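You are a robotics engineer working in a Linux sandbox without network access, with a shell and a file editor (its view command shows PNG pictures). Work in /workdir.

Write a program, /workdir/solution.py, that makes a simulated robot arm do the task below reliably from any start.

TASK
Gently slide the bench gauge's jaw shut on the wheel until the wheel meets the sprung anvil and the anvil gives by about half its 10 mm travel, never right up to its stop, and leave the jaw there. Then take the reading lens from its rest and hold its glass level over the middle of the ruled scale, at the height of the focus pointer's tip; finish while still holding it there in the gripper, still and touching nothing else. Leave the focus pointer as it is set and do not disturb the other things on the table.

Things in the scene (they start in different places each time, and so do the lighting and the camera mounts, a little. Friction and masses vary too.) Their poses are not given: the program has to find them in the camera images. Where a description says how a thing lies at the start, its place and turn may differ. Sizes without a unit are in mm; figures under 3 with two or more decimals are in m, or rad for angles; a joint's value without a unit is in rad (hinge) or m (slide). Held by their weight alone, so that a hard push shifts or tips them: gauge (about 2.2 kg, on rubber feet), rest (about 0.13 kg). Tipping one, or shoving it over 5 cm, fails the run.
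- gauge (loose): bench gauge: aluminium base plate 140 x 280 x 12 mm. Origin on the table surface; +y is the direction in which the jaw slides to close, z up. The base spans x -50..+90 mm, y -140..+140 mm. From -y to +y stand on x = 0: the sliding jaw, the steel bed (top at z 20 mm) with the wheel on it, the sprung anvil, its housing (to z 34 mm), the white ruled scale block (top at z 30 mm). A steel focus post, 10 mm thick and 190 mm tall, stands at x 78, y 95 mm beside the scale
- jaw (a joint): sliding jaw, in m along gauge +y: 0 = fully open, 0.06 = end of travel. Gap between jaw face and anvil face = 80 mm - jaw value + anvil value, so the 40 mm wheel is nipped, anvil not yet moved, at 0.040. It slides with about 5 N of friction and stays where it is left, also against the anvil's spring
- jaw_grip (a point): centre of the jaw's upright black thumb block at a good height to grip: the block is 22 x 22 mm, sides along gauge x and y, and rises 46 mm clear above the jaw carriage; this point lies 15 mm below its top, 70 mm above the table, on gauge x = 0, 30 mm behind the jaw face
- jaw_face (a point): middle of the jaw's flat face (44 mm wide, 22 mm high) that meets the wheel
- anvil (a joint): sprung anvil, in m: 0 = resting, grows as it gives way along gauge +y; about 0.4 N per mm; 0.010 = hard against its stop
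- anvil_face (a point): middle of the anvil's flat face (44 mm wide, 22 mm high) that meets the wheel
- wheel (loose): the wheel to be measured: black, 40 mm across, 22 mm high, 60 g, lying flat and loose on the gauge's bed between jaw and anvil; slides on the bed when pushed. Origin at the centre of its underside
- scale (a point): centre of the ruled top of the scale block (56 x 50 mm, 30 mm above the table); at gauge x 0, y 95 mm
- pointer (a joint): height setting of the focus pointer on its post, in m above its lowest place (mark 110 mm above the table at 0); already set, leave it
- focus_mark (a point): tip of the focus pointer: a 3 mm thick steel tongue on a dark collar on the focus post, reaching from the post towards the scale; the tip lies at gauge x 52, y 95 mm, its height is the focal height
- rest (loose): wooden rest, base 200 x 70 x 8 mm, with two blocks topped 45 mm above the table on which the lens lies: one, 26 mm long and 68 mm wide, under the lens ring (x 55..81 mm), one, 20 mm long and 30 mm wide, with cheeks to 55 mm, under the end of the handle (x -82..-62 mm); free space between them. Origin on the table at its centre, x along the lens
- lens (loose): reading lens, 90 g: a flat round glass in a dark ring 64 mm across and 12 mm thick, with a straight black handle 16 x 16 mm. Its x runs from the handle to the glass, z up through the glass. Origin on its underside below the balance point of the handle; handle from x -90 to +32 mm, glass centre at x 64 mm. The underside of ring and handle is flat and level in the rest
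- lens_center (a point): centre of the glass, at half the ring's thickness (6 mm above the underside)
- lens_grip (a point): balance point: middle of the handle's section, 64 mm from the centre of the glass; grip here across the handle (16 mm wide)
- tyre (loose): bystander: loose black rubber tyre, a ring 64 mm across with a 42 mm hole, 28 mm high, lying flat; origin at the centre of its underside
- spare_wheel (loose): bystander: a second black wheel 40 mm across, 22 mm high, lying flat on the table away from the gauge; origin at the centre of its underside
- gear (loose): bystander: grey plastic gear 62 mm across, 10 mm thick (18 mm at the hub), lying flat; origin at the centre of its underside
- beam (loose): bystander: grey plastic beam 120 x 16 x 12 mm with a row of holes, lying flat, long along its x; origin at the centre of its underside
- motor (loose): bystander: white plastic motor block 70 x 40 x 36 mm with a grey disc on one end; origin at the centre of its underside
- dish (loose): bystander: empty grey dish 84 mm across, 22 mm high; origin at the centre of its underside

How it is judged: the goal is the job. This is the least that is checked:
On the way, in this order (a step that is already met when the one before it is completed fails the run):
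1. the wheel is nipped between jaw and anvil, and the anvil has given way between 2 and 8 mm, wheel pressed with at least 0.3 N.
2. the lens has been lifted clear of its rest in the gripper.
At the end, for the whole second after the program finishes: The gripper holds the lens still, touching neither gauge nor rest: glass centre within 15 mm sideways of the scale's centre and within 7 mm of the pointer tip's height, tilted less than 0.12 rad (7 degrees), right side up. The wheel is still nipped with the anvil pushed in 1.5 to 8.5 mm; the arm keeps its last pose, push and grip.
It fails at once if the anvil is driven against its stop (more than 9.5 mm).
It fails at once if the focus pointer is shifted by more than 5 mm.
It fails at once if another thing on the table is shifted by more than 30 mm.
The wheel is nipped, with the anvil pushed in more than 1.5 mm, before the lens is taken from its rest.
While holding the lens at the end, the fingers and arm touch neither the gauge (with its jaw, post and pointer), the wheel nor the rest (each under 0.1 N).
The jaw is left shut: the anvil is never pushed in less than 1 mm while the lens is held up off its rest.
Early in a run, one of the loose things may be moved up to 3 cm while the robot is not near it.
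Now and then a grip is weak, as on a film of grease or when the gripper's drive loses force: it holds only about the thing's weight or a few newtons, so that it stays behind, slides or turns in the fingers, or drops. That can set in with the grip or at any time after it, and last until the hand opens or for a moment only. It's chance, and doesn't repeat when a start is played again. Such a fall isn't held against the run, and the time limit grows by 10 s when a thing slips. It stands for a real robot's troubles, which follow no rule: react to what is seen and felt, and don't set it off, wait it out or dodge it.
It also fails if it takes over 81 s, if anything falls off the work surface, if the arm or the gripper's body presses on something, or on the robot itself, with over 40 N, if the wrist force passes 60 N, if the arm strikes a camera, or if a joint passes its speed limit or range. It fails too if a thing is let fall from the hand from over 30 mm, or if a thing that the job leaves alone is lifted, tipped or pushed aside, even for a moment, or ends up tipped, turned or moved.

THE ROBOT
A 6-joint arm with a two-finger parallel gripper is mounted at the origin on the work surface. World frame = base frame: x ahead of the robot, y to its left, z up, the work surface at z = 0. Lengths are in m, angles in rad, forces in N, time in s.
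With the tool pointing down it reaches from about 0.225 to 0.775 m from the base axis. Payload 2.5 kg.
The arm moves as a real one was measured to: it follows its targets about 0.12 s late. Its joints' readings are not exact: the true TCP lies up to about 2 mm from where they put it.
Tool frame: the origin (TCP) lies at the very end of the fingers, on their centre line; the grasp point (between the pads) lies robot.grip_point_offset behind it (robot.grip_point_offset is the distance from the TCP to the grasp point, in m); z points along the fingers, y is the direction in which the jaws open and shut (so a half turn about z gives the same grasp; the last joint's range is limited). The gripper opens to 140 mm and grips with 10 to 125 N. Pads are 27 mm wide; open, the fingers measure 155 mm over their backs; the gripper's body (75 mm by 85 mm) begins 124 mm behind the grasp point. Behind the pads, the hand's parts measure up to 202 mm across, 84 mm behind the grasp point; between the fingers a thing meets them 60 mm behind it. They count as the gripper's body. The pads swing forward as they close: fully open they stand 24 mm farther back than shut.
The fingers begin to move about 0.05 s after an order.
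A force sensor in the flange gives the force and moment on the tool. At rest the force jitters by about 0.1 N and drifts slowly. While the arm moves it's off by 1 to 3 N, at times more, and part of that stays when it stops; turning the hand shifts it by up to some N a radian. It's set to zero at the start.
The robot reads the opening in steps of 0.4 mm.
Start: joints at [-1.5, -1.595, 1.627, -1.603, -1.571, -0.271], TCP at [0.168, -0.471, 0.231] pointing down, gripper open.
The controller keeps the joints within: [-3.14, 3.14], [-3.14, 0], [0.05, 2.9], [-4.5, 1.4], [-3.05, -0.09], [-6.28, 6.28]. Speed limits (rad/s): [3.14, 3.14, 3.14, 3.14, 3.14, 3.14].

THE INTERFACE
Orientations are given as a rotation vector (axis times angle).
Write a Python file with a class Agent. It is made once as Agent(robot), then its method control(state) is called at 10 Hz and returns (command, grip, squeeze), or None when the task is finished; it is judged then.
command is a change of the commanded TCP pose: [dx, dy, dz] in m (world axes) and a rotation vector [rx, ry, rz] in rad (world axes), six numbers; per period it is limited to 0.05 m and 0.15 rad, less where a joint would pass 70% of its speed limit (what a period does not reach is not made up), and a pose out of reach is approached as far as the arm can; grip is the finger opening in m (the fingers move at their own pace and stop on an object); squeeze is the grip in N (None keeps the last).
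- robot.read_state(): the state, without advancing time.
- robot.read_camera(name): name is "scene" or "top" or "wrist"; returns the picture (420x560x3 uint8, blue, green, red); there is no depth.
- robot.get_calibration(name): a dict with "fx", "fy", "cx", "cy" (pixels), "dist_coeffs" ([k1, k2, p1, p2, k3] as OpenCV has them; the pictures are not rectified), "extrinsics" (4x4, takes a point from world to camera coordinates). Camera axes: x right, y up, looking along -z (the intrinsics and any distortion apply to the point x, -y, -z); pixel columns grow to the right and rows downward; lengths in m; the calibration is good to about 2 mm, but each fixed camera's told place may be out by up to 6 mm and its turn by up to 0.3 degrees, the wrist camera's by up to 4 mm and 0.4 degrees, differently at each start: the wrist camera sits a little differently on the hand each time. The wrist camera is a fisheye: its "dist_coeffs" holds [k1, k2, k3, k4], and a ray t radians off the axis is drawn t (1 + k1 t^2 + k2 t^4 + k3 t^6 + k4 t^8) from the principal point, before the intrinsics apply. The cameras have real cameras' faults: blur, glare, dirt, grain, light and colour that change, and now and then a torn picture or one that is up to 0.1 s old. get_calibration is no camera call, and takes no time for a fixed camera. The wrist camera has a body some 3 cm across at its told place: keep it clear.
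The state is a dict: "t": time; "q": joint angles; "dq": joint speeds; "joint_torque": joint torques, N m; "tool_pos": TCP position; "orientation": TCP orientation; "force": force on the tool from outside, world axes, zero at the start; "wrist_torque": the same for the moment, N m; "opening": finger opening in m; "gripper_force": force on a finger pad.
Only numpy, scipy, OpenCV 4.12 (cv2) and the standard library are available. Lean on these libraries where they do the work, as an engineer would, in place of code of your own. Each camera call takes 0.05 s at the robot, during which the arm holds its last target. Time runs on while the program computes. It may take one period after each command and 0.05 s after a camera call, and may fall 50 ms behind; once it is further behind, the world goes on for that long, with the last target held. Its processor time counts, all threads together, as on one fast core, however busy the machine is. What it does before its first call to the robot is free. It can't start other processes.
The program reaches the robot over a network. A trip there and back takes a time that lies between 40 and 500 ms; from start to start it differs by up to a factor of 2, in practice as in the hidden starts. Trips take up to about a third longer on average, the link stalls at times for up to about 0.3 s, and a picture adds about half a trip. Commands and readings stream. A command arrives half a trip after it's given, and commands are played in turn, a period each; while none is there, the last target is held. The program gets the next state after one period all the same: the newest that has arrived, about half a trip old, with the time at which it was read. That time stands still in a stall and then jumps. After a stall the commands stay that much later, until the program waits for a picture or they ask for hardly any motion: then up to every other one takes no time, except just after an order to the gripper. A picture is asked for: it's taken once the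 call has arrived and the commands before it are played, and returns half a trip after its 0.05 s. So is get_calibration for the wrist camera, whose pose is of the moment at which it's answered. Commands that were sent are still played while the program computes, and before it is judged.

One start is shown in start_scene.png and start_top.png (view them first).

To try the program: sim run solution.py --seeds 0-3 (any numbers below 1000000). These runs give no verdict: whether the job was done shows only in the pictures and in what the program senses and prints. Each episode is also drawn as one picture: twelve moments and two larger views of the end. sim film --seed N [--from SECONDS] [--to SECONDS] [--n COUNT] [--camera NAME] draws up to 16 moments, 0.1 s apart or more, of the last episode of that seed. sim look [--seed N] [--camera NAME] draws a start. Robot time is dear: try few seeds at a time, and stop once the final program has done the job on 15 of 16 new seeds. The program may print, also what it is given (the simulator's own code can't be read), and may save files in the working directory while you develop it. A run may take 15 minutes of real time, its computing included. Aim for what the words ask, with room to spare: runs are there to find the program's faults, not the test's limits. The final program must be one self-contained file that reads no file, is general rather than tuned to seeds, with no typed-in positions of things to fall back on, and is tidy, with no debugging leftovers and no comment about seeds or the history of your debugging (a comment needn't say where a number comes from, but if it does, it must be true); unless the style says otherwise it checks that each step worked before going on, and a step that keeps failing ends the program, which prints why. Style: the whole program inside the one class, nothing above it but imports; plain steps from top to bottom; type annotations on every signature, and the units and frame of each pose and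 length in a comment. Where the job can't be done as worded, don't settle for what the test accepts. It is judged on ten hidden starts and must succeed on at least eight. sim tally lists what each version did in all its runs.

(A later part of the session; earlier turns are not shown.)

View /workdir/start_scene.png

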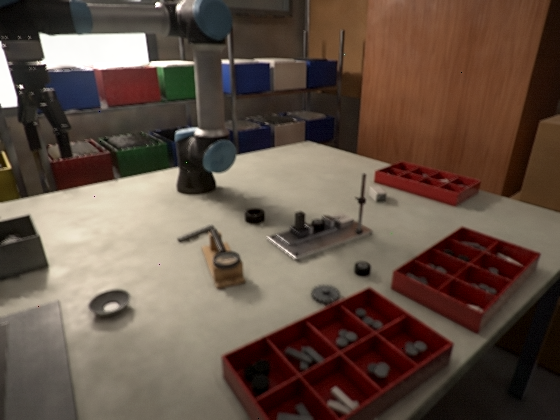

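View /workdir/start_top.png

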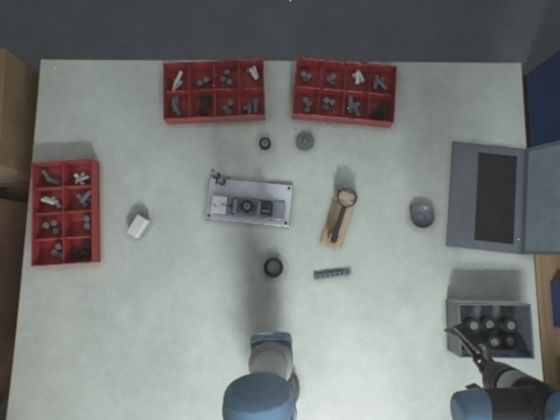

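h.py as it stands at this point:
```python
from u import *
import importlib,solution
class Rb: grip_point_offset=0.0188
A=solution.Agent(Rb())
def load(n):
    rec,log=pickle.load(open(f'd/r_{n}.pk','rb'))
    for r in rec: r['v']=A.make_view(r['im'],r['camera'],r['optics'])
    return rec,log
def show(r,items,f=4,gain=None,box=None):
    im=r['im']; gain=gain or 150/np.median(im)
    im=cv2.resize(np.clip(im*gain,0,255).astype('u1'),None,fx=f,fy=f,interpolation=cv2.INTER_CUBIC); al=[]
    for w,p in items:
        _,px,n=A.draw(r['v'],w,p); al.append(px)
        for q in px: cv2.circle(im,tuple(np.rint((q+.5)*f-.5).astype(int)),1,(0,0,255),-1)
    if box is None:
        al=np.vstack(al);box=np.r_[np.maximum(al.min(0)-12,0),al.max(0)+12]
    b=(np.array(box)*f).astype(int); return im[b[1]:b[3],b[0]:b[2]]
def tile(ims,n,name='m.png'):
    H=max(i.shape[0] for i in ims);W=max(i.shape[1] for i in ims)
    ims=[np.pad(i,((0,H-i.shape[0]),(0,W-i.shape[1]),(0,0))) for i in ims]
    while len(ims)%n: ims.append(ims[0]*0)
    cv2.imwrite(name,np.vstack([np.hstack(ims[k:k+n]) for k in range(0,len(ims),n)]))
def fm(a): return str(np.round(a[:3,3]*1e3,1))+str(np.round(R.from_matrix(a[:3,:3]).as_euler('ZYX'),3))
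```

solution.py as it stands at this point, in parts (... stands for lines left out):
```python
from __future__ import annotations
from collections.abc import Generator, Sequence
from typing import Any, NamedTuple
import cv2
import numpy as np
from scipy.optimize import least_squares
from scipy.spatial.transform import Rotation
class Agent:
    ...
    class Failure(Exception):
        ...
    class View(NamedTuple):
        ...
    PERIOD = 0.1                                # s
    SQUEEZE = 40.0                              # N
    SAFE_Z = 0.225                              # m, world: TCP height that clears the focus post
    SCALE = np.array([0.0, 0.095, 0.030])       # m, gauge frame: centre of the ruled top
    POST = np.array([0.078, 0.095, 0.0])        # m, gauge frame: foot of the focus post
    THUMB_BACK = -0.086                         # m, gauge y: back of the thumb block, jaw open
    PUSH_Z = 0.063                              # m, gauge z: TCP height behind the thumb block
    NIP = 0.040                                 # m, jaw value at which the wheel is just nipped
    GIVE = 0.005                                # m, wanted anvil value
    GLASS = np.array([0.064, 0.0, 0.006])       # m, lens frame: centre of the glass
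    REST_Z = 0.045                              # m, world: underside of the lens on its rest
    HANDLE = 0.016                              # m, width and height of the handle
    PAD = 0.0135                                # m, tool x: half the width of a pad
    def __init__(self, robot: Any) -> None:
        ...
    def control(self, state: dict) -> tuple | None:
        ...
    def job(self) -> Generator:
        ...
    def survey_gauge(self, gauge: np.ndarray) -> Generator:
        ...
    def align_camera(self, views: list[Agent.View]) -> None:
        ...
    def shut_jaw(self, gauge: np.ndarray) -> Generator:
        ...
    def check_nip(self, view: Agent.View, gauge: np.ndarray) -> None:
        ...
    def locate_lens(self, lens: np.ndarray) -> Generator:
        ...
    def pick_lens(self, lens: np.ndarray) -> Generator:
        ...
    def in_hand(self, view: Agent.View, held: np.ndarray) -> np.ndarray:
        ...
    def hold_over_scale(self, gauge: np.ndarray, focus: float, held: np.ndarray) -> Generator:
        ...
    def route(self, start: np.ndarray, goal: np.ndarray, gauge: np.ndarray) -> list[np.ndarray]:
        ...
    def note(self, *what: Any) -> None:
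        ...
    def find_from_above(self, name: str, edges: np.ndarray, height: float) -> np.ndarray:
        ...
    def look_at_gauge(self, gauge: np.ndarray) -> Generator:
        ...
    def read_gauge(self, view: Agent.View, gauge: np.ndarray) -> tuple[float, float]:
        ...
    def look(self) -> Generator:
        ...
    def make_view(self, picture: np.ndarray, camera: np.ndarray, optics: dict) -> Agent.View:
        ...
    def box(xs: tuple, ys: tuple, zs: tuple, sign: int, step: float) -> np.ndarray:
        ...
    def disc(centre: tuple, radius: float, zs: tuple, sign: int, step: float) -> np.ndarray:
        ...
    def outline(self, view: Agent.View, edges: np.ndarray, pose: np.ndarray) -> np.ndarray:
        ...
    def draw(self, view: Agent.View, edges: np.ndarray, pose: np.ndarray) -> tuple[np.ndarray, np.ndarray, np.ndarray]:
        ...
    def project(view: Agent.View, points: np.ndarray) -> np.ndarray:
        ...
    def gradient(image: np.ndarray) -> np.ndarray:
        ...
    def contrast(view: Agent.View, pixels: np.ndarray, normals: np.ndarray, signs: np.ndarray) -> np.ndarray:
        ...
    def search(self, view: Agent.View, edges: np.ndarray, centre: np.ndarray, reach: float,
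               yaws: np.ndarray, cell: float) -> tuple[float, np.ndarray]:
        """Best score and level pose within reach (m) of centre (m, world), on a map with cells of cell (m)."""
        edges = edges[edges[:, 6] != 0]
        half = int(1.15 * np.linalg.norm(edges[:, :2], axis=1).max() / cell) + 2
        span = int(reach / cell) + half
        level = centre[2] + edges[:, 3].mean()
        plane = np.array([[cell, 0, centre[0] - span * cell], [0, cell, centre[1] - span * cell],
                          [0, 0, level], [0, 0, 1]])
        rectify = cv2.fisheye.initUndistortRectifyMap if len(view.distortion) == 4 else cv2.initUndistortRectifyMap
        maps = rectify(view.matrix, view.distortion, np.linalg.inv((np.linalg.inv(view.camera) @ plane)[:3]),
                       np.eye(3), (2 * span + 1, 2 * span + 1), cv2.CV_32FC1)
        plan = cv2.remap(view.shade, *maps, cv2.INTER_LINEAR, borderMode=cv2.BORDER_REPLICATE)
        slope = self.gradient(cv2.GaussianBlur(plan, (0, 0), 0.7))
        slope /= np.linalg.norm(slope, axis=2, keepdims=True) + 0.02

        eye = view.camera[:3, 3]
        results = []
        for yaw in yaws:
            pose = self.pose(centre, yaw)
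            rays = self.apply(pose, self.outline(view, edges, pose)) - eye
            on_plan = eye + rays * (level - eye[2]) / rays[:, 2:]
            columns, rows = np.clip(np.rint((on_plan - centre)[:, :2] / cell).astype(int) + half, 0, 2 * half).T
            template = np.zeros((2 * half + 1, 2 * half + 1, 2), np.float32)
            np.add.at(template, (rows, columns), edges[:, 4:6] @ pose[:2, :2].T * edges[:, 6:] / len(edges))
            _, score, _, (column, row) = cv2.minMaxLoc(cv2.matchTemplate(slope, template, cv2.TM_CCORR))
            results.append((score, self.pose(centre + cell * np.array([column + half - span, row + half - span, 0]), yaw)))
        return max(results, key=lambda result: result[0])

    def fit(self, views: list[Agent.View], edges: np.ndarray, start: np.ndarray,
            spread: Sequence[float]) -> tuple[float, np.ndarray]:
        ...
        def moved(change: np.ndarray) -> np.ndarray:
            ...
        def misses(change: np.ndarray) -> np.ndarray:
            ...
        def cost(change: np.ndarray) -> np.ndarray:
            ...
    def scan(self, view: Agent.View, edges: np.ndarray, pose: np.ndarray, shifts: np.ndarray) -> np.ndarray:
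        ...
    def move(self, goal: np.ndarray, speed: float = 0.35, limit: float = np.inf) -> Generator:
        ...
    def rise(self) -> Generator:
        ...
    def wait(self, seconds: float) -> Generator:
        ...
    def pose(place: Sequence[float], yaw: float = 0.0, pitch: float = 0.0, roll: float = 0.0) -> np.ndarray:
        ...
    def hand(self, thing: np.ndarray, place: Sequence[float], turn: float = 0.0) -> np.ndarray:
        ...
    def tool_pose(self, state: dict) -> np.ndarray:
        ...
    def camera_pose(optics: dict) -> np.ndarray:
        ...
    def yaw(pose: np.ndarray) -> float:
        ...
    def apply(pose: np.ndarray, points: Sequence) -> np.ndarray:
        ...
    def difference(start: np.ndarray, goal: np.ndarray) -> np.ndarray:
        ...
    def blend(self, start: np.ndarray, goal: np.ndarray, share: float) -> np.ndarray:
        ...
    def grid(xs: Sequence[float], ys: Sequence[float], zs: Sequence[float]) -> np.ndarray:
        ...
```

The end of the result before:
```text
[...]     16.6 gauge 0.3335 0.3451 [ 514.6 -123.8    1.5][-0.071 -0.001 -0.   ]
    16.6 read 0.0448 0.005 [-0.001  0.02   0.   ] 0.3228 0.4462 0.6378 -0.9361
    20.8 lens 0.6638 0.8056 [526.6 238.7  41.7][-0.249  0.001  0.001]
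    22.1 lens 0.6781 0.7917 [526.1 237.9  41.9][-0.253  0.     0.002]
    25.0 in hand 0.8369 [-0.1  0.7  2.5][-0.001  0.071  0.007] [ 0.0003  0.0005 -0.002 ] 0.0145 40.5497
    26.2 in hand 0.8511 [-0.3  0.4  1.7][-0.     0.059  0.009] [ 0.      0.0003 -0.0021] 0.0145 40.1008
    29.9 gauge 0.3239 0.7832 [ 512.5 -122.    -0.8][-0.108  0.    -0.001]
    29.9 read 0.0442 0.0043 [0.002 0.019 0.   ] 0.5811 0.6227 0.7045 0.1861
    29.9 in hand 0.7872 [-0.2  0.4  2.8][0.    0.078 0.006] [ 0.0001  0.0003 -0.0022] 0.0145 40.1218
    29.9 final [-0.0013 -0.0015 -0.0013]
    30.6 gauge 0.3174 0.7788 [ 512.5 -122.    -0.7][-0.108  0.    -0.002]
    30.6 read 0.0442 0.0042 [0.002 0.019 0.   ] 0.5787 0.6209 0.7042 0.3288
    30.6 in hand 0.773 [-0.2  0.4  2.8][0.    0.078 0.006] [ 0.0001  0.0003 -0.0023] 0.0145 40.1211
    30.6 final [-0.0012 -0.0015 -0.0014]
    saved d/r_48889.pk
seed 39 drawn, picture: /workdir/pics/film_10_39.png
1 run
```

```bash
cd /workdir; cat > t6.py <<'E'
from h import *
ims=[]
for n,i,g in ((79416,2,A.pose((.461,-.11,0),-.19)),(79416,3,A.pose((.461,-.11,0),-.19)),(51604,5,A.pose((.504,.118,0),-.203)),(48889,6,A.pose((.511,-.123,0),-.108))):
    rec,_=load(n); r=rec[i]
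    s,p=A.search(r['v'],A.gauge_edges,g[:3,3],.05,A.yaw(g)+np.radians(np.arange(-10,11,2)),.002);print(s,fm(p))
    for y in A.yaw(g)+np.radians(np.arange(-6,7,1)): s,q=A.search(r['v'],A.gauge_edges,g[:3,3],.05,[y],.002);print('  ',round(s,2),fm(q))
    ims.append(show(r,[(A.gauge_edges,p)],3,box=(130,0,430,280)))
tile(ims,2)
E
python3 t6.py
```

View /workdir/m.png

```text
0.3435828685760498 [ 471. -112.    0.][-0.12  0.    0.  ]
   0.22 [ 475. -120.    0.][-0.295  0.     0.   ]
   0.22 [ 475. -120.    0.][-0.277  0.     0.   ]
   0.24 [ 469. -112.    0.][-0.26  0.    0.  ]
   0.26 [ 469. -112.    0.][-0.242  0.     0.   ]
   0.28 [ 459. -108.    0.][-0.225  0.     0.   ]
   0.29 [ 463. -110.    0.][-0.207  0.     0.   ]
   0.3 [ 461. -110.    0.][-0.19  0.    0.  ]
   0.3 [ 467. -110.    0.][-0.173  0.     0.   ]
   0.31 [ 469. -110.    0.][-0.155  0.     0.   ]
   0.34 [ 469. -112.    0.][-0.138  0.     0.   ]
   0.34 [ 471. -112.    0.][-0.12  0.    0.  ]
   0.32 [ 471. -110.    0.][-0.103  0.     0.   ]
   0.28 [ 473. -112.    0.][-0.085  0.     0.   ]
0.31897005438804626 [ 471. -112.    0.][-0.12  0.    0.  ]
   0.24 [ 473. -122.    0.][-0.295  0.     0.   ]
   0.25 [ 473. -122.    0.][-0.277  0.     0.   ]
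   0.24 [ 469. -114.    0.][-0.26  0.    0.  ]
   0.27 [ 469. -116.    0.][-0.242  0.     0.   ]
   0.28 [ 469. -114.    0.][-0.225  0.     0.   ]
   0.28 [ 467. -114.    0.][-0.207  0.     0.   ]
   0.27 [ 465. -114.    0.][-0.19  0.    0.  ]
   0.28 [ 471. -120.    0.][-0.173  0.     0.   ]
   0.28 [ 469. -112.    0.][-0.155  0.     0.   ]
   0.32 [ 469. -112.    0.][-0.138  0.     0.   ]
   0.32 [ 471. -112.    0.][-0.12  0.    0.  ]
   0.27 [ 471. -114.    0.][-0.103  0.     0.   ]
   0.24 [ 473. -112.    0.][-0.085  0.     0.   ]
0.41679030656814575 [512. 116.   0.][-0.133  0.     0.   ]
   0.29 [494. 120.   0.][-0.308  0.     0.   ]
   0.3 [496. 118.   0.][-0.29  0.    0.  ]
   0.31 [498. 120.   0.][-0.273  0.     0.   ]
   0.31 [498. 118.   0.][-0.255  0.     0.   ]
   0.27 [500. 120.   0.][-0.238  0.     0.   ]
   0.28 [502. 120.   0.][-0.22  0.    0.  ]
   0.35 [508. 118.   0.][-0.203  0.     0.   ]
   0.39 [508. 118.   0.][-0.186  0.     0.   ]
   0.38 [510. 118.   0.][-0.168  0.     0.   ]
   0.42 [510. 116.   0.][-0.151  0.     0.   ]
   0.42 [512. 116.   0.][-0.133  0.     0.   ]
   0.38 [512. 116.   0.][-0.116  0.     0.   ]
   0.32 [512. 116.   0.][-0.098  0.     0.   ]
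0.3492323160171509 [ 517. -121.    0.][-0.038  0.     0.   ]
   0.24 [ 501. -119.    0.][-0.213  0.     0.   ]
   0.24 [ 503. -121.    0.][-0.195  0.     0.   ]
   0.29 [ 505. -121.    0.][-0.178  0.     0.   ]
   0.31 [ 505. -121.    0.][-0.16  0.    0.  ]
   0.29 [ 505. -121.    0.][-0.143  0.     0.   ]
   0.25 [ 507. -121.    0.][-0.125  0.     0.   ]
   0.28 [ 515. -121.    0.][-0.108  0.     0.   ]
   0.31 [ 515. -121.    0.][-0.091  0.     0.   ]
   0.32 [ 517. -121.    0.][-0.073  0.     0.   ]
   0.35 [ 517. -123.    0.][-0.056  0.     0.   ]
   0.35 [ 517. -121.    0.][-0.038  0.     0.   ]
   0.32 [ 519. -123.    0.][-0.021  0.     0.   ]
   0.28 [ 519. -121.    0.][-0.003  0.     0.   ]
```

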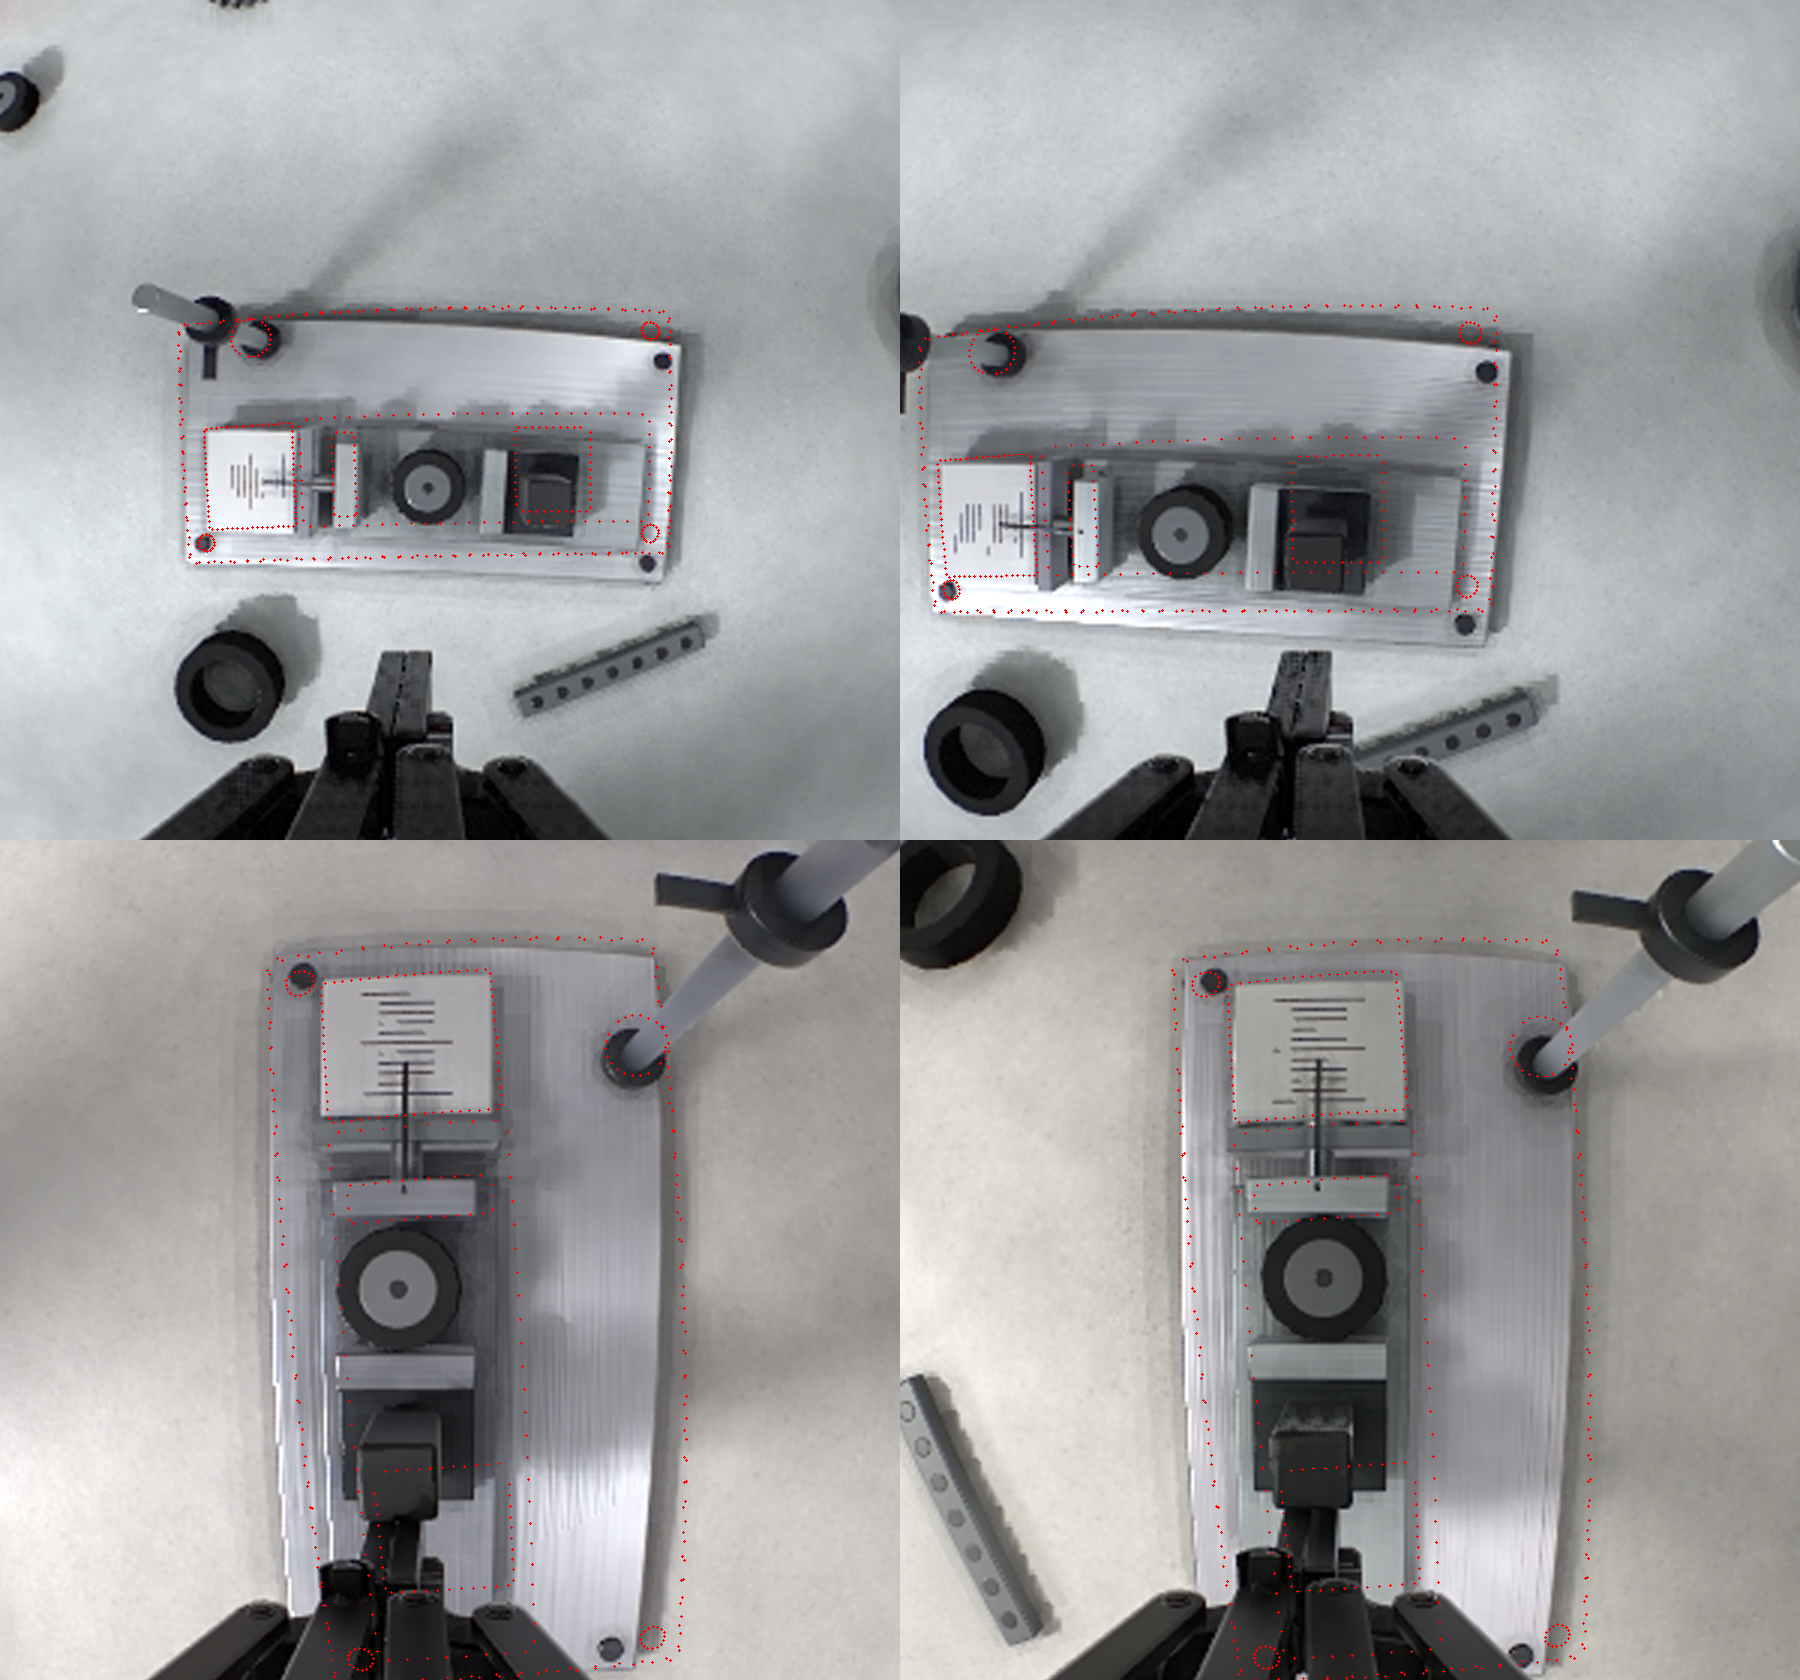

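```bash
cd /workdir; python3 - <<'E'
s=open('solution.py').read()
s=s.replace("        return max(results, key=lambda result: result[0])","        return sorted(results, key=lambda result: -result[0])")
open('solution.py','w').write(s)
E
cat > t7.py <<'E'
from h import *
import time
runs={28128:(.541,-.282,.055),51604:(.504,.118,-.2),53153:(.441,.084,-.27),79416:(.461,-.11,-.19),26410:(.491,-.162,-.135),95085:(.514,-.292,.22),48889:(.511,-.123,-.108)}
hs=np.arange(.1,.186,.00025)
tong=A.box((52,66),(92,98),(-1.5,1.5),1,1.5); tong=tong[tong[:,4]<=0]
out={}
for n,(x,y,w) in runs.items():
    rec,_=load(n); print(n)
    for i,r in enumerate(rec[2:-1],2):
        t=time.time()
        c=A.search(r['v'],A.fixed_edges,np.array([x+.01,y-.01,0]),.05,w+.03+np.radians(np.arange(-12,12.1,1.5)),.002)
        f=[A.fit([r['v']],A.fixed_edges,p,(0.02, 0.02, 0.003, 0.004, 0.004, 0.1)) for s,p in c[:3]]
        q,g=max(f,key=lambda a:a[0]); t=time.time()-t
        sc=A.scan(r['v'],A.collar_edges,g,A.grid([0],[0],hs)); s2=A.scan(r['v'],tong,g,A.grid([0],[0],hs))
        e=ap(np.linalg.inv(g),r['camera'][:3,3])
        out[n,i]=(q,g)
        print('  ',i,round(c[0][0],2),np.round([a[0] for a in f],2),fm(g),'%.1f %.2f  %.1f %.2f'%(hs[sc.argmax()]*1e3,sc.max(),hs[s2.argmax()]*1e3,s2.max()),(e*1e3).round(),round(t,2))
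pickle.dump(out,open('d/gs.pk','wb'))
E
OMP_NUM_THREADS=1 python3 t7.py
```

```text
28128
   2 0.77 [0.79 0.79 0.79] [ 541.1 -283.     2. ][0.055 0.    0.   ] 127.5 0.60  128.0 0.78 [ 34. -19. 446.] 0.09
   3 0.79 [0.9  0.91 0.9 ] [ 540.6 -283.4    1.8][0.056 0.    0.001] 129.3 0.71  129.3 0.82 [ 41. -74. 363.] 0.09
   4 0.79 [0.85 0.85 0.85] [ 540.7 -281.7    1.4][ 0.056  0.    -0.   ] 129.5 0.50  130.0 0.80 [ 12. -34. 348.] 0.09
   5 0.67 [0.78 0.76 0.55] [ 540.8 -281.3    1.4][ 0.055  0.001 -0.001] 130.5 0.64  130.0 0.78 [ 12.  20. 286.] 0.11
   6 0.68 [0.74 0.71 0.73] [ 540.8 -281.2    1.4][ 0.054  0.    -0.001] 130.8 0.64  130.3 0.77 [ 12.  26. 286.] 0.11
   7 0.67 [0.75 0.73 0.55] [ 540.8 -281.2    1.4][ 0.054  0.    -0.001] 130.5 0.64  130.0 0.76 [ 12.  27. 286.] 0.11
   8 0.68 [0.76 0.74 0.54] [ 540.8 -281.5    1.5][ 0.055  0.    -0.001] 130.5 0.64  130.0 0.78 [ 12.  20. 286.] 0.11
   9 0.72 [0.89 0.89 0.89] [ 545.7 -279.    -2.4][0.058 0.    0.002] 131.0 0.68  130.8 0.62 [ 38. 513. 450.] 0.09
   10 0.61 [0.73 0.75 0.74] [ 546.6 -276.7   -0. ][ 0.062 -0.001  0.001] 130.0 0.69  129.5 0.71 [ 51. 515. 340.] 0.09
   11 0.55 [0.5  0.49 0.5 ] [ 546.3 -278.7   -0.9][ 0.058 -0.     0.   ] 100.0 0.00  100.0 0.00 [ 58. 512. 258.] 0.1
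   12 0.62 [0.58 0.56 0.56] [ 546.8 -278.8   -0.9][ 0.065 -0.001 -0.001] 105.0 0.02  100.0 0.00 [ 61. 511. 280.] 0.1
   13 0.61 [0.75 0.75 0.76] [ 543.4 -281.3    0.9][ 0.056  0.    -0.001] 130.8 0.55  125.0 0.58 [ 16.  82. 334.] 0.09
   14 0.61 [0.76 0.76 0.76] [ 543.4 -281.3    0.8][ 0.056  0.    -0.001] 130.8 0.53  125.3 0.58 [ 16.  82. 334.] 0.09
51604
   2 0.75 [0.81 0.81 0.8 ] [502.8 121.4  -2.5][-0.203  0.     0.   ] 148.5 0.52  148.3 0.66 [ 37. -19. 451.] 0.09
   3 0.73 [0.88 0.88 0.89] [502.3 120.7  -2.2][-0.202  0.001  0.   ] 151.3 0.48  151.0 0.59 [ 41. -74. 363.] 0.09
   4 0.76 [0.86 0.85 0.85] [503.9 118.2  -2.2][-0.203  0.001 -0.001] 151.0 0.38  150.8 0.36 [ 13. -29. 348.] 0.09
   5 0.67 [0.79 0.79 0.55] [504.1 118.1  -2.6][-0.203  0.001 -0.001] 152.3 0.56  151.5 0.70 [ 15.  22. 286.] 0.1
   6 0.67 [0.79 0.78 0.44] [504.1 118.1  -2.4][-0.203  0.001 -0.002] 152.3 0.55  151.3 0.69 [ 14.  25. 286.] 0.1
   7 0.67 [0.77 0.78 0.43] [504.1 118.2  -2.5][-0.203  0.001 -0.001] 152.3 0.55  151.3 0.70 [ 14.  27. 286.] 0.11
   8 0.66 [0.76 0.77 0.39] [504.  117.9  -2.6][-0.203  0.001 -0.002] 152.3 0.53  151.5 0.69 [ 15.  20. 287.] 0.1
   9 0.59 [0.72 0.73 0.72] [504.7 115.8   2.2][-0.2 -0.   0. ] 150.5 0.72  150.5 0.79 [ 218. -309.  446.] 0.09
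   10 0.46 [0.58 0.57 0.59] [504.1 116.    0.8][-0.199 -0.001  0.002] 100.0 0.09  123.5 0.20 [ 230. -304.  340.] 0.12
   11 0.36 [0.53 0.51 0.52] [503.2 115.1   0.3][-0.197 -0.001  0.003] 100.0 0.00  100.0 0.00 [ 239. -301.  258.] 0.12
   12 0.37 [0.54 0.57 0.55] [503.4 115.4   0.4][-0.195 -0.001  0.002] 100.0 0.00  100.0 0.00 [ 239. -302.  279.] 0.11
   13 0.65 [0.79 0.8  0.8 ] [505.8 119.6  -2.6][-0.203  0.001  0.   ] 151.3 0.43  142.3 0.55 [ 19.  78. 359.] 0.13
   14 0.65 [0.79 0.8  0.79] [505.8 119.6  -2.5][-0.203  0.001  0.001] 151.0 0.45  142.3 0.55 [ 19.  78. 359.] 0.1
53153
   2 0.74 [0.78 0.78 0.81] [436.3  82.1  -0.7][-0.278 -0.    -0.   ] 127.0 0.60  128.0 0.78 [ 35. -16. 449.] 0.13
   3 0.73 [0.85 0.85 0.88] [436.   81.9  -1.4][-0.278  0.    -0.002] 128.5 0.70  128.5 0.81 [ 41. -75. 363.] 0.1
   4 0.75 [0.87 0.87 0.88] [441.3  84.2  -1.1][-0.276  0.    -0.001] 126.8 0.55  128.3 0.82 [  6. -34. 348.] 0.09
   5 0.66 [0.75 0.75 0.76] [440.9  84.7  -1.8][-0.278 -0.001 -0.001] 128.5 0.65  128.5 0.81 [ 12.  22. 287.] 0.1
   6 0.68 [0.73 0.74 0.73] [441.   84.7  -1.9][-0.277 -0.    -0.001] 128.5 0.65  128.5 0.77 [ 11.  29. 287.] 0.1
   7 0.68 [0.73 0.74 0.73] [441.   84.8  -1.9][-0.278 -0.001 -0.001] 128.5 0.65  128.5 0.77 [ 12.  30. 287.] 0.1
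   8 0.66 [0.71 0.72 0.73] [441.   84.5  -1.8][-0.278 -0.001 -0.001] 128.5 0.65  128.5 0.80 [ 11.  23. 287.] 0.1
   9 0.3 [0.46 0.45 0.37] [441.2  82.4  -1.9][-0.272  0.001 -0.002] 128.3 0.77  128.5 0.82 [ 260. -284.  449.] 0.09
   10 0.29 [0.27 0.24 0.29] [451.6  61.3   0.6][-0.113 -0.001 -0.001] 128.5 0.64  175.8 0.57 [ 217. -306.  339.] 0.1
   11 0.25 [0.3  0.32 0.27] [430.4  92.4  -1.1][-0.426 -0.    -0.002] 129.0 0.46  131.8 0.37 [ 342. -245.  258.] 0.1
   12 0.28 [0.27 0.23 0.26] [462.8  81.6   0.4][-0.072  0.001  0.   ] 171.3 0.33  121.8 0.42 [ 202. -340.  279.] 0.09
   13 0.55 [0.75 0.75 0.75] [441.4  84.9  -1.4][-0.277  0.001 -0.   ] 128.0 0.54  135.3 0.63 [ 20.  83. 335.] 0.09
   14 0.55 [0.76 0.75 0.72] [441.4  84.9  -1.3][-0.277  0.001 -0.   ] 128.3 0.54  134.8 0.65 [ 20.  84. 335.] 0.1
79416
   2 0.74 [0.86 0.87 0.86] [ 462.3 -111.7    2.1][-0.188 -0.001 -0.001] 108.8 0.59  108.3 0.76 [ 37. -13. 446.] 0.1
   3 0.57 [0.83 0.83 0.83] [ 461.8 -112.6    3.1][-0.187 -0.001 -0.001] 108.8 0.69  109.0 0.79 [ 53. -70. 361.] 0.09
   4 0.73 [0.86 0.85 0.66] [ 461.  -111.     2.1][-0.187 -0.    -0.001] 109.8 0.66  110.5 0.77 [ 23. -33. 347.] 0.1
   5 0.61 [0.7 0.7 0.3] [ 460.8 -109.7    0.7][-0.188 -0.001 -0.   ] 111.3 0.60  110.8 0.71 [ 19.  21. 285.] 0.1
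   6 0.61 [0.66 0.66 0.65] [ 460.6 -109.3    1.1][-0.19 -0.   -0.  ] 111.0 0.60  110.3 0.73 [ 19.  25. 285.] 0.1
   7 0.62 [0.68 0.68 0.66] [ 460.8 -109.2    0.3][-0.188 -0.     0.001] 111.5 0.60  111.0 0.73 [ 19.  27. 286.] 0.1
   8 0.62 [0.71 0.71 0.67] [ 460.6 -109.7    1.2][-0.19  -0.001 -0.001] 111.0 0.61  110.5 0.73 [ 19.  20. 285.] 0.1
   9 0.75 [0.91 0.9  0.9 ] [ 463.3 -108.5   -0.2][-0.192  0.     0.001] 112.0 0.70  111.5 0.78 [ 69. 368. 448.] 0.09
   10 0.62 [0.76 0.78 0.77] [ 463.3 -109.5   -0.7][-0.189  0.     0.002] 112.0 0.68  111.8 0.72 [ 82. 372. 342.] 0.09
   11 0.61 [0.72 0.71 0.7 ] [ 462.6 -111.1   -1.2][-0.188 -0.002  0.001] 111.3 0.40  111.3 0.58 [ 92. 373. 258.] 0.09
   12 0.67 [0.81 0.81 0.84] [ 463.2 -110.4   -0.8][-0.186 -0.001  0.002] 111.5 0.62  111.5 0.54 [ 92. 372. 279.] 0.09
   13 0.66 [0.69 0.69 0.7 ] [ 462.6 -109.9    1. ][-0.19  0.   -0.  ] 112.3 0.43  109.3 0.54 [ 16.  82. 309.] 0.09
   14 0.65 [0.69 0.7  0.71] [ 462.5 -109.9    1. ][-0.19   0.    -0.001] 112.0 0.43  109.5 0.54 [ 16.  82. 309.] 0.09
26410
   2 0.72 [0.88 0.88 0.86] [ 490.1 -168.8    1.6][-0.138 -0.    -0.001] 123.8 0.60  124.5 0.75 [ 36. -10. 446.] 0.09
   3 0.71 [0.95 0.95 0.47] [ 489.4 -168.9    1.8][-0.137 -0.    -0.001] 124.3 0.70  124.5 0.81 [ 45. -74. 363.] 0.1
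   4 0.76 [0.91 0.91 0.9 ] [ 490.7 -162.1    2.3][-0.137 -0.     0.   ] 122.3 0.53  123.5 0.81 [ 14. -38. 347.] 0.09
   5 0.62 [0.77 0.71 0.77] [ 490.4 -162.1    1.7][-0.139 -0.002  0.   ] 124.0 0.63  123.8 0.78 [ 12.  22. 286.] 0.09
   6 0.61 [0.76 0.74 0.76] [ 490.5 -162.1    1.4][-0.139 -0.001  0.   ] 124.3 0.64  123.8 0.78 [ 12.  26. 287.] 0.1
   7 0.61 [0.73 0.72 0.73] [ 490.5 -162.     1.4][-0.138 -0.001  0.   ] 124.3 0.64  123.8 0.77 [ 12.  27. 287.] 0.1
   8 0.61 [0.75 0.75 0.71] [ 490.4 -162.3    1.7][-0.139 -0.002 -0.   ] 124.0 0.64  123.8 0.79 [ 12.  20. 286.] 0.1
   9 0.75 [0.82 0.82 0.82] [ 493.7 -164.7    2.1][-0.138 -0.001 -0.001] 125.0 0.68  125.3 0.73 [ 26. 363. 446.] 0.09
   10 0.74 [0.8  0.81 0.81] [ 493.4 -164.8    1.9][-0.138 -0.    -0.001] 125.0 0.64  125.0 0.64 [ 34. 360. 341.] 0.09
   11 0.6 [0.63 0.61 0.62] [ 493.1 -165.     1.7][-0.138  0.001  0.   ] 124.8 0.65  125.0 0.68 [ 42. 358. 256.] 0.1
   12 0.73 [0.8  0.79 0.66] [ 493.  -165.2    1.4][-0.138  0.001  0.   ] 125.0 0.65  125.0 0.58 [ 42. 358. 278.] 0.11
   13 0.61 [0.73 0.73 0.48] [ 492.8 -164.9    1.7][-0.138 -0.001 -0.003] 123.5 0.54  130.3 0.64 [ 18.  87. 327.] 0.1
   14 0.61 [0.73 0.73 0.49] [ 492.7 -164.9    1.7][-0.138 -0.001 -0.003] 123.5 0.54  128.8 0.63 [ 18.  87. 327.] 0.1
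95085
   2 0.74 [0.77 0.77 0.77] [ 513.4 -295.6    0.4][ 0.224 -0.001 -0.   ] 145.8 0.61  146.3 0.78 [ 30. -11. 448.] 0.09
   3 0.66 [0.84 0.83 0.85] [ 512.6 -296.4    1.1][ 0.222 -0.001 -0.001] 147.0 0.72  147.0 0.83 [ 42. -74. 362.] 0.1
   4 0.72 [0.86 0.86 0.88] [ 513.8 -293.1    0.8][ 0.224 -0.001 -0.001] 146.3 0.41  145.5 0.23 [ 10. -34. 348.] 0.1
   5 0.61 [0.73 0.74 0.73] [ 514.3 -292.6    0.2][ 0.227 -0.002 -0.   ] 147.3 0.59  146.8 0.78 [ 12.  22. 286.] 0.1
   6 0.63 [0.77 0.67 0.76] [ 514.  -292.4    0.4][ 0.224 -0.002 -0.   ] 147.5 0.62  147.0 0.78 [ 12.  27. 286.] 0.1
   7 0.63 [0.74 0.66 0.72] [ 513.7 -291.5    0.2][ 0.223 -0.002 -0.001] 147.5 0.60  147.0 0.76 [ 12.  28. 287.] 0.1
   8 0.64 [0.73 0.68 0.72] [ 513.8 -291.4    0.2][ 0.224 -0.002  0.   ] 147.5 0.61  147.3 0.78 [ 12.  29. 286.] 0.11
   9 0.61 [0.7  0.72 0.72] [ 513.8 -291.7    0.4][ 0.225 -0.002 -0.001] 147.3 0.61  147.0 0.78 [ 12.  22. 286.] 0.1
   10 0.62 [0.85 0.84 0.85] [ 517.7 -288.    -1.2][0.223 0.    0.001] 150.3 0.33  141.3 0.50 [194. 442. 449.] 0.1
   11 0.6 [0.81 0.81 0.8 ] [ 517.1 -290.1   -2.7][ 0.222 -0.001  0.002] 148.8 0.59  153.0 0.55 [211. 447. 343.] 0.11
   12 0.43 [0.64 0.64 0.48] [ 516.3 -291.4   -2.9][ 0.218 -0.     0.002] 101.5 0.25  148.3 0.71 [219. 449. 259.] 0.11
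   13 0.51 [0.76 0.75 0.76] [ 516.4 -292.1   -3.5][ 0.219 -0.     0.001] 148.5 0.60  149.0 0.70 [219. 449. 282.] 0.1
   14 0.62 [0.71 0.72 0.71] [ 515.9 -291.1    1.1][ 0.221 -0.002 -0.001] 144.5 0.51  146.8 0.56 [ 18.  83. 352.] 0.11
   15 0.61 [0.68 0.68 0.69] [ 515.8 -291.1    1.2][ 0.221 -0.002 -0.   ] 144.3 0.51  146.8 0.56 [ 18.  83. 352.] 0.1
48889
   2 0.72 [0.96 0.96 0.96] [ 511.6 -125.4   -0.9][-0.108  0.    -0.   ] 147.3 0.61  147.3 0.75 [ 40. -15. 449.] 0.1
   3 0.74 [0.89 0.9  0.9 ] [ 511.  -125.8   -0.5][-0.108  0.001  0.001] 148.3 0.65  148.3 0.75 [ 41. -74. 363.] 0.09
   4 0.74 [0.91 0.91 0.91] [ 510.6 -122.8   -0.9][-0.108 -0.    -0.002] 148.5 0.27  100.5 0.19 [ 12. -37. 348.] 0.09
   5 0.63 [0.77 0.55 0.44] [ 510.9 -122.5   -0.9][-0.108 -0.    -0.002] 149.3 0.61  148.8 0.75 [ 11.  18. 286.] 0.12
   6 0.63 [0.7 0.7 0.7] [ 510.8 -122.4   -1. ][-0.109 -0.    -0.002] 149.3 0.61  149.0 0.73 [ 11.  24. 286.] 0.1
   7 0.62 [0.7  0.54 0.59] [ 510.8 -122.4   -0.9][-0.109 -0.    -0.002] 149.3 0.62  149.0 0.74 [ 11.  25. 286.] 0.11
   8 0.63 [0.75 0.51 0.75] [ 510.9 -122.8   -0.9][-0.108 -0.    -0.002] 149.3 0.61  149.0 0.74 [ 11.  18. 286.] 0.1
   9 0.77 [0.89 0.89 0.88] [ 513.8 -121.    -1.9][-0.11   0.     0.002] 149.5 0.71  149.5 0.75 [ 33. 332. 449.] 0.09
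   10 0.77 [0.87 0.87 0.88] [ 514.1 -121.9   -2.1][-0.107  0.002  0.002] 149.3 0.68  149.3 0.70 [ 42. 340. 341.] 0.09
   11 0.75 [0.78 0.78 0.79] [ 514.2 -122.6   -2.4][-0.107  0.001  0.004] 147.0 0.12  129.3 0.36 [ 52. 338. 258.] 0.09
   12 0.74 [0.84 0.85 0.84] [ 514.1 -122.6   -2.4][-0.107  0.001  0.003] 149.3 0.54  149.3 0.81 [ 51. 338. 280.] 0.1
   13 0.63 [0.77 0.77 0.78] [ 512.5 -122.    -0.7][-0.109  0.    -0.001] 149.5 0.47  136.8 0.64 [ 16.  83. 355.] 0.09
   14 0.63 [0.78 0.77 0.77] [ 512.5 -122.    -0.7][-0.108  0.    -0.001] 149.3 0.47  132.8 0.65 [ 16.  83. 355.] 0.09
```

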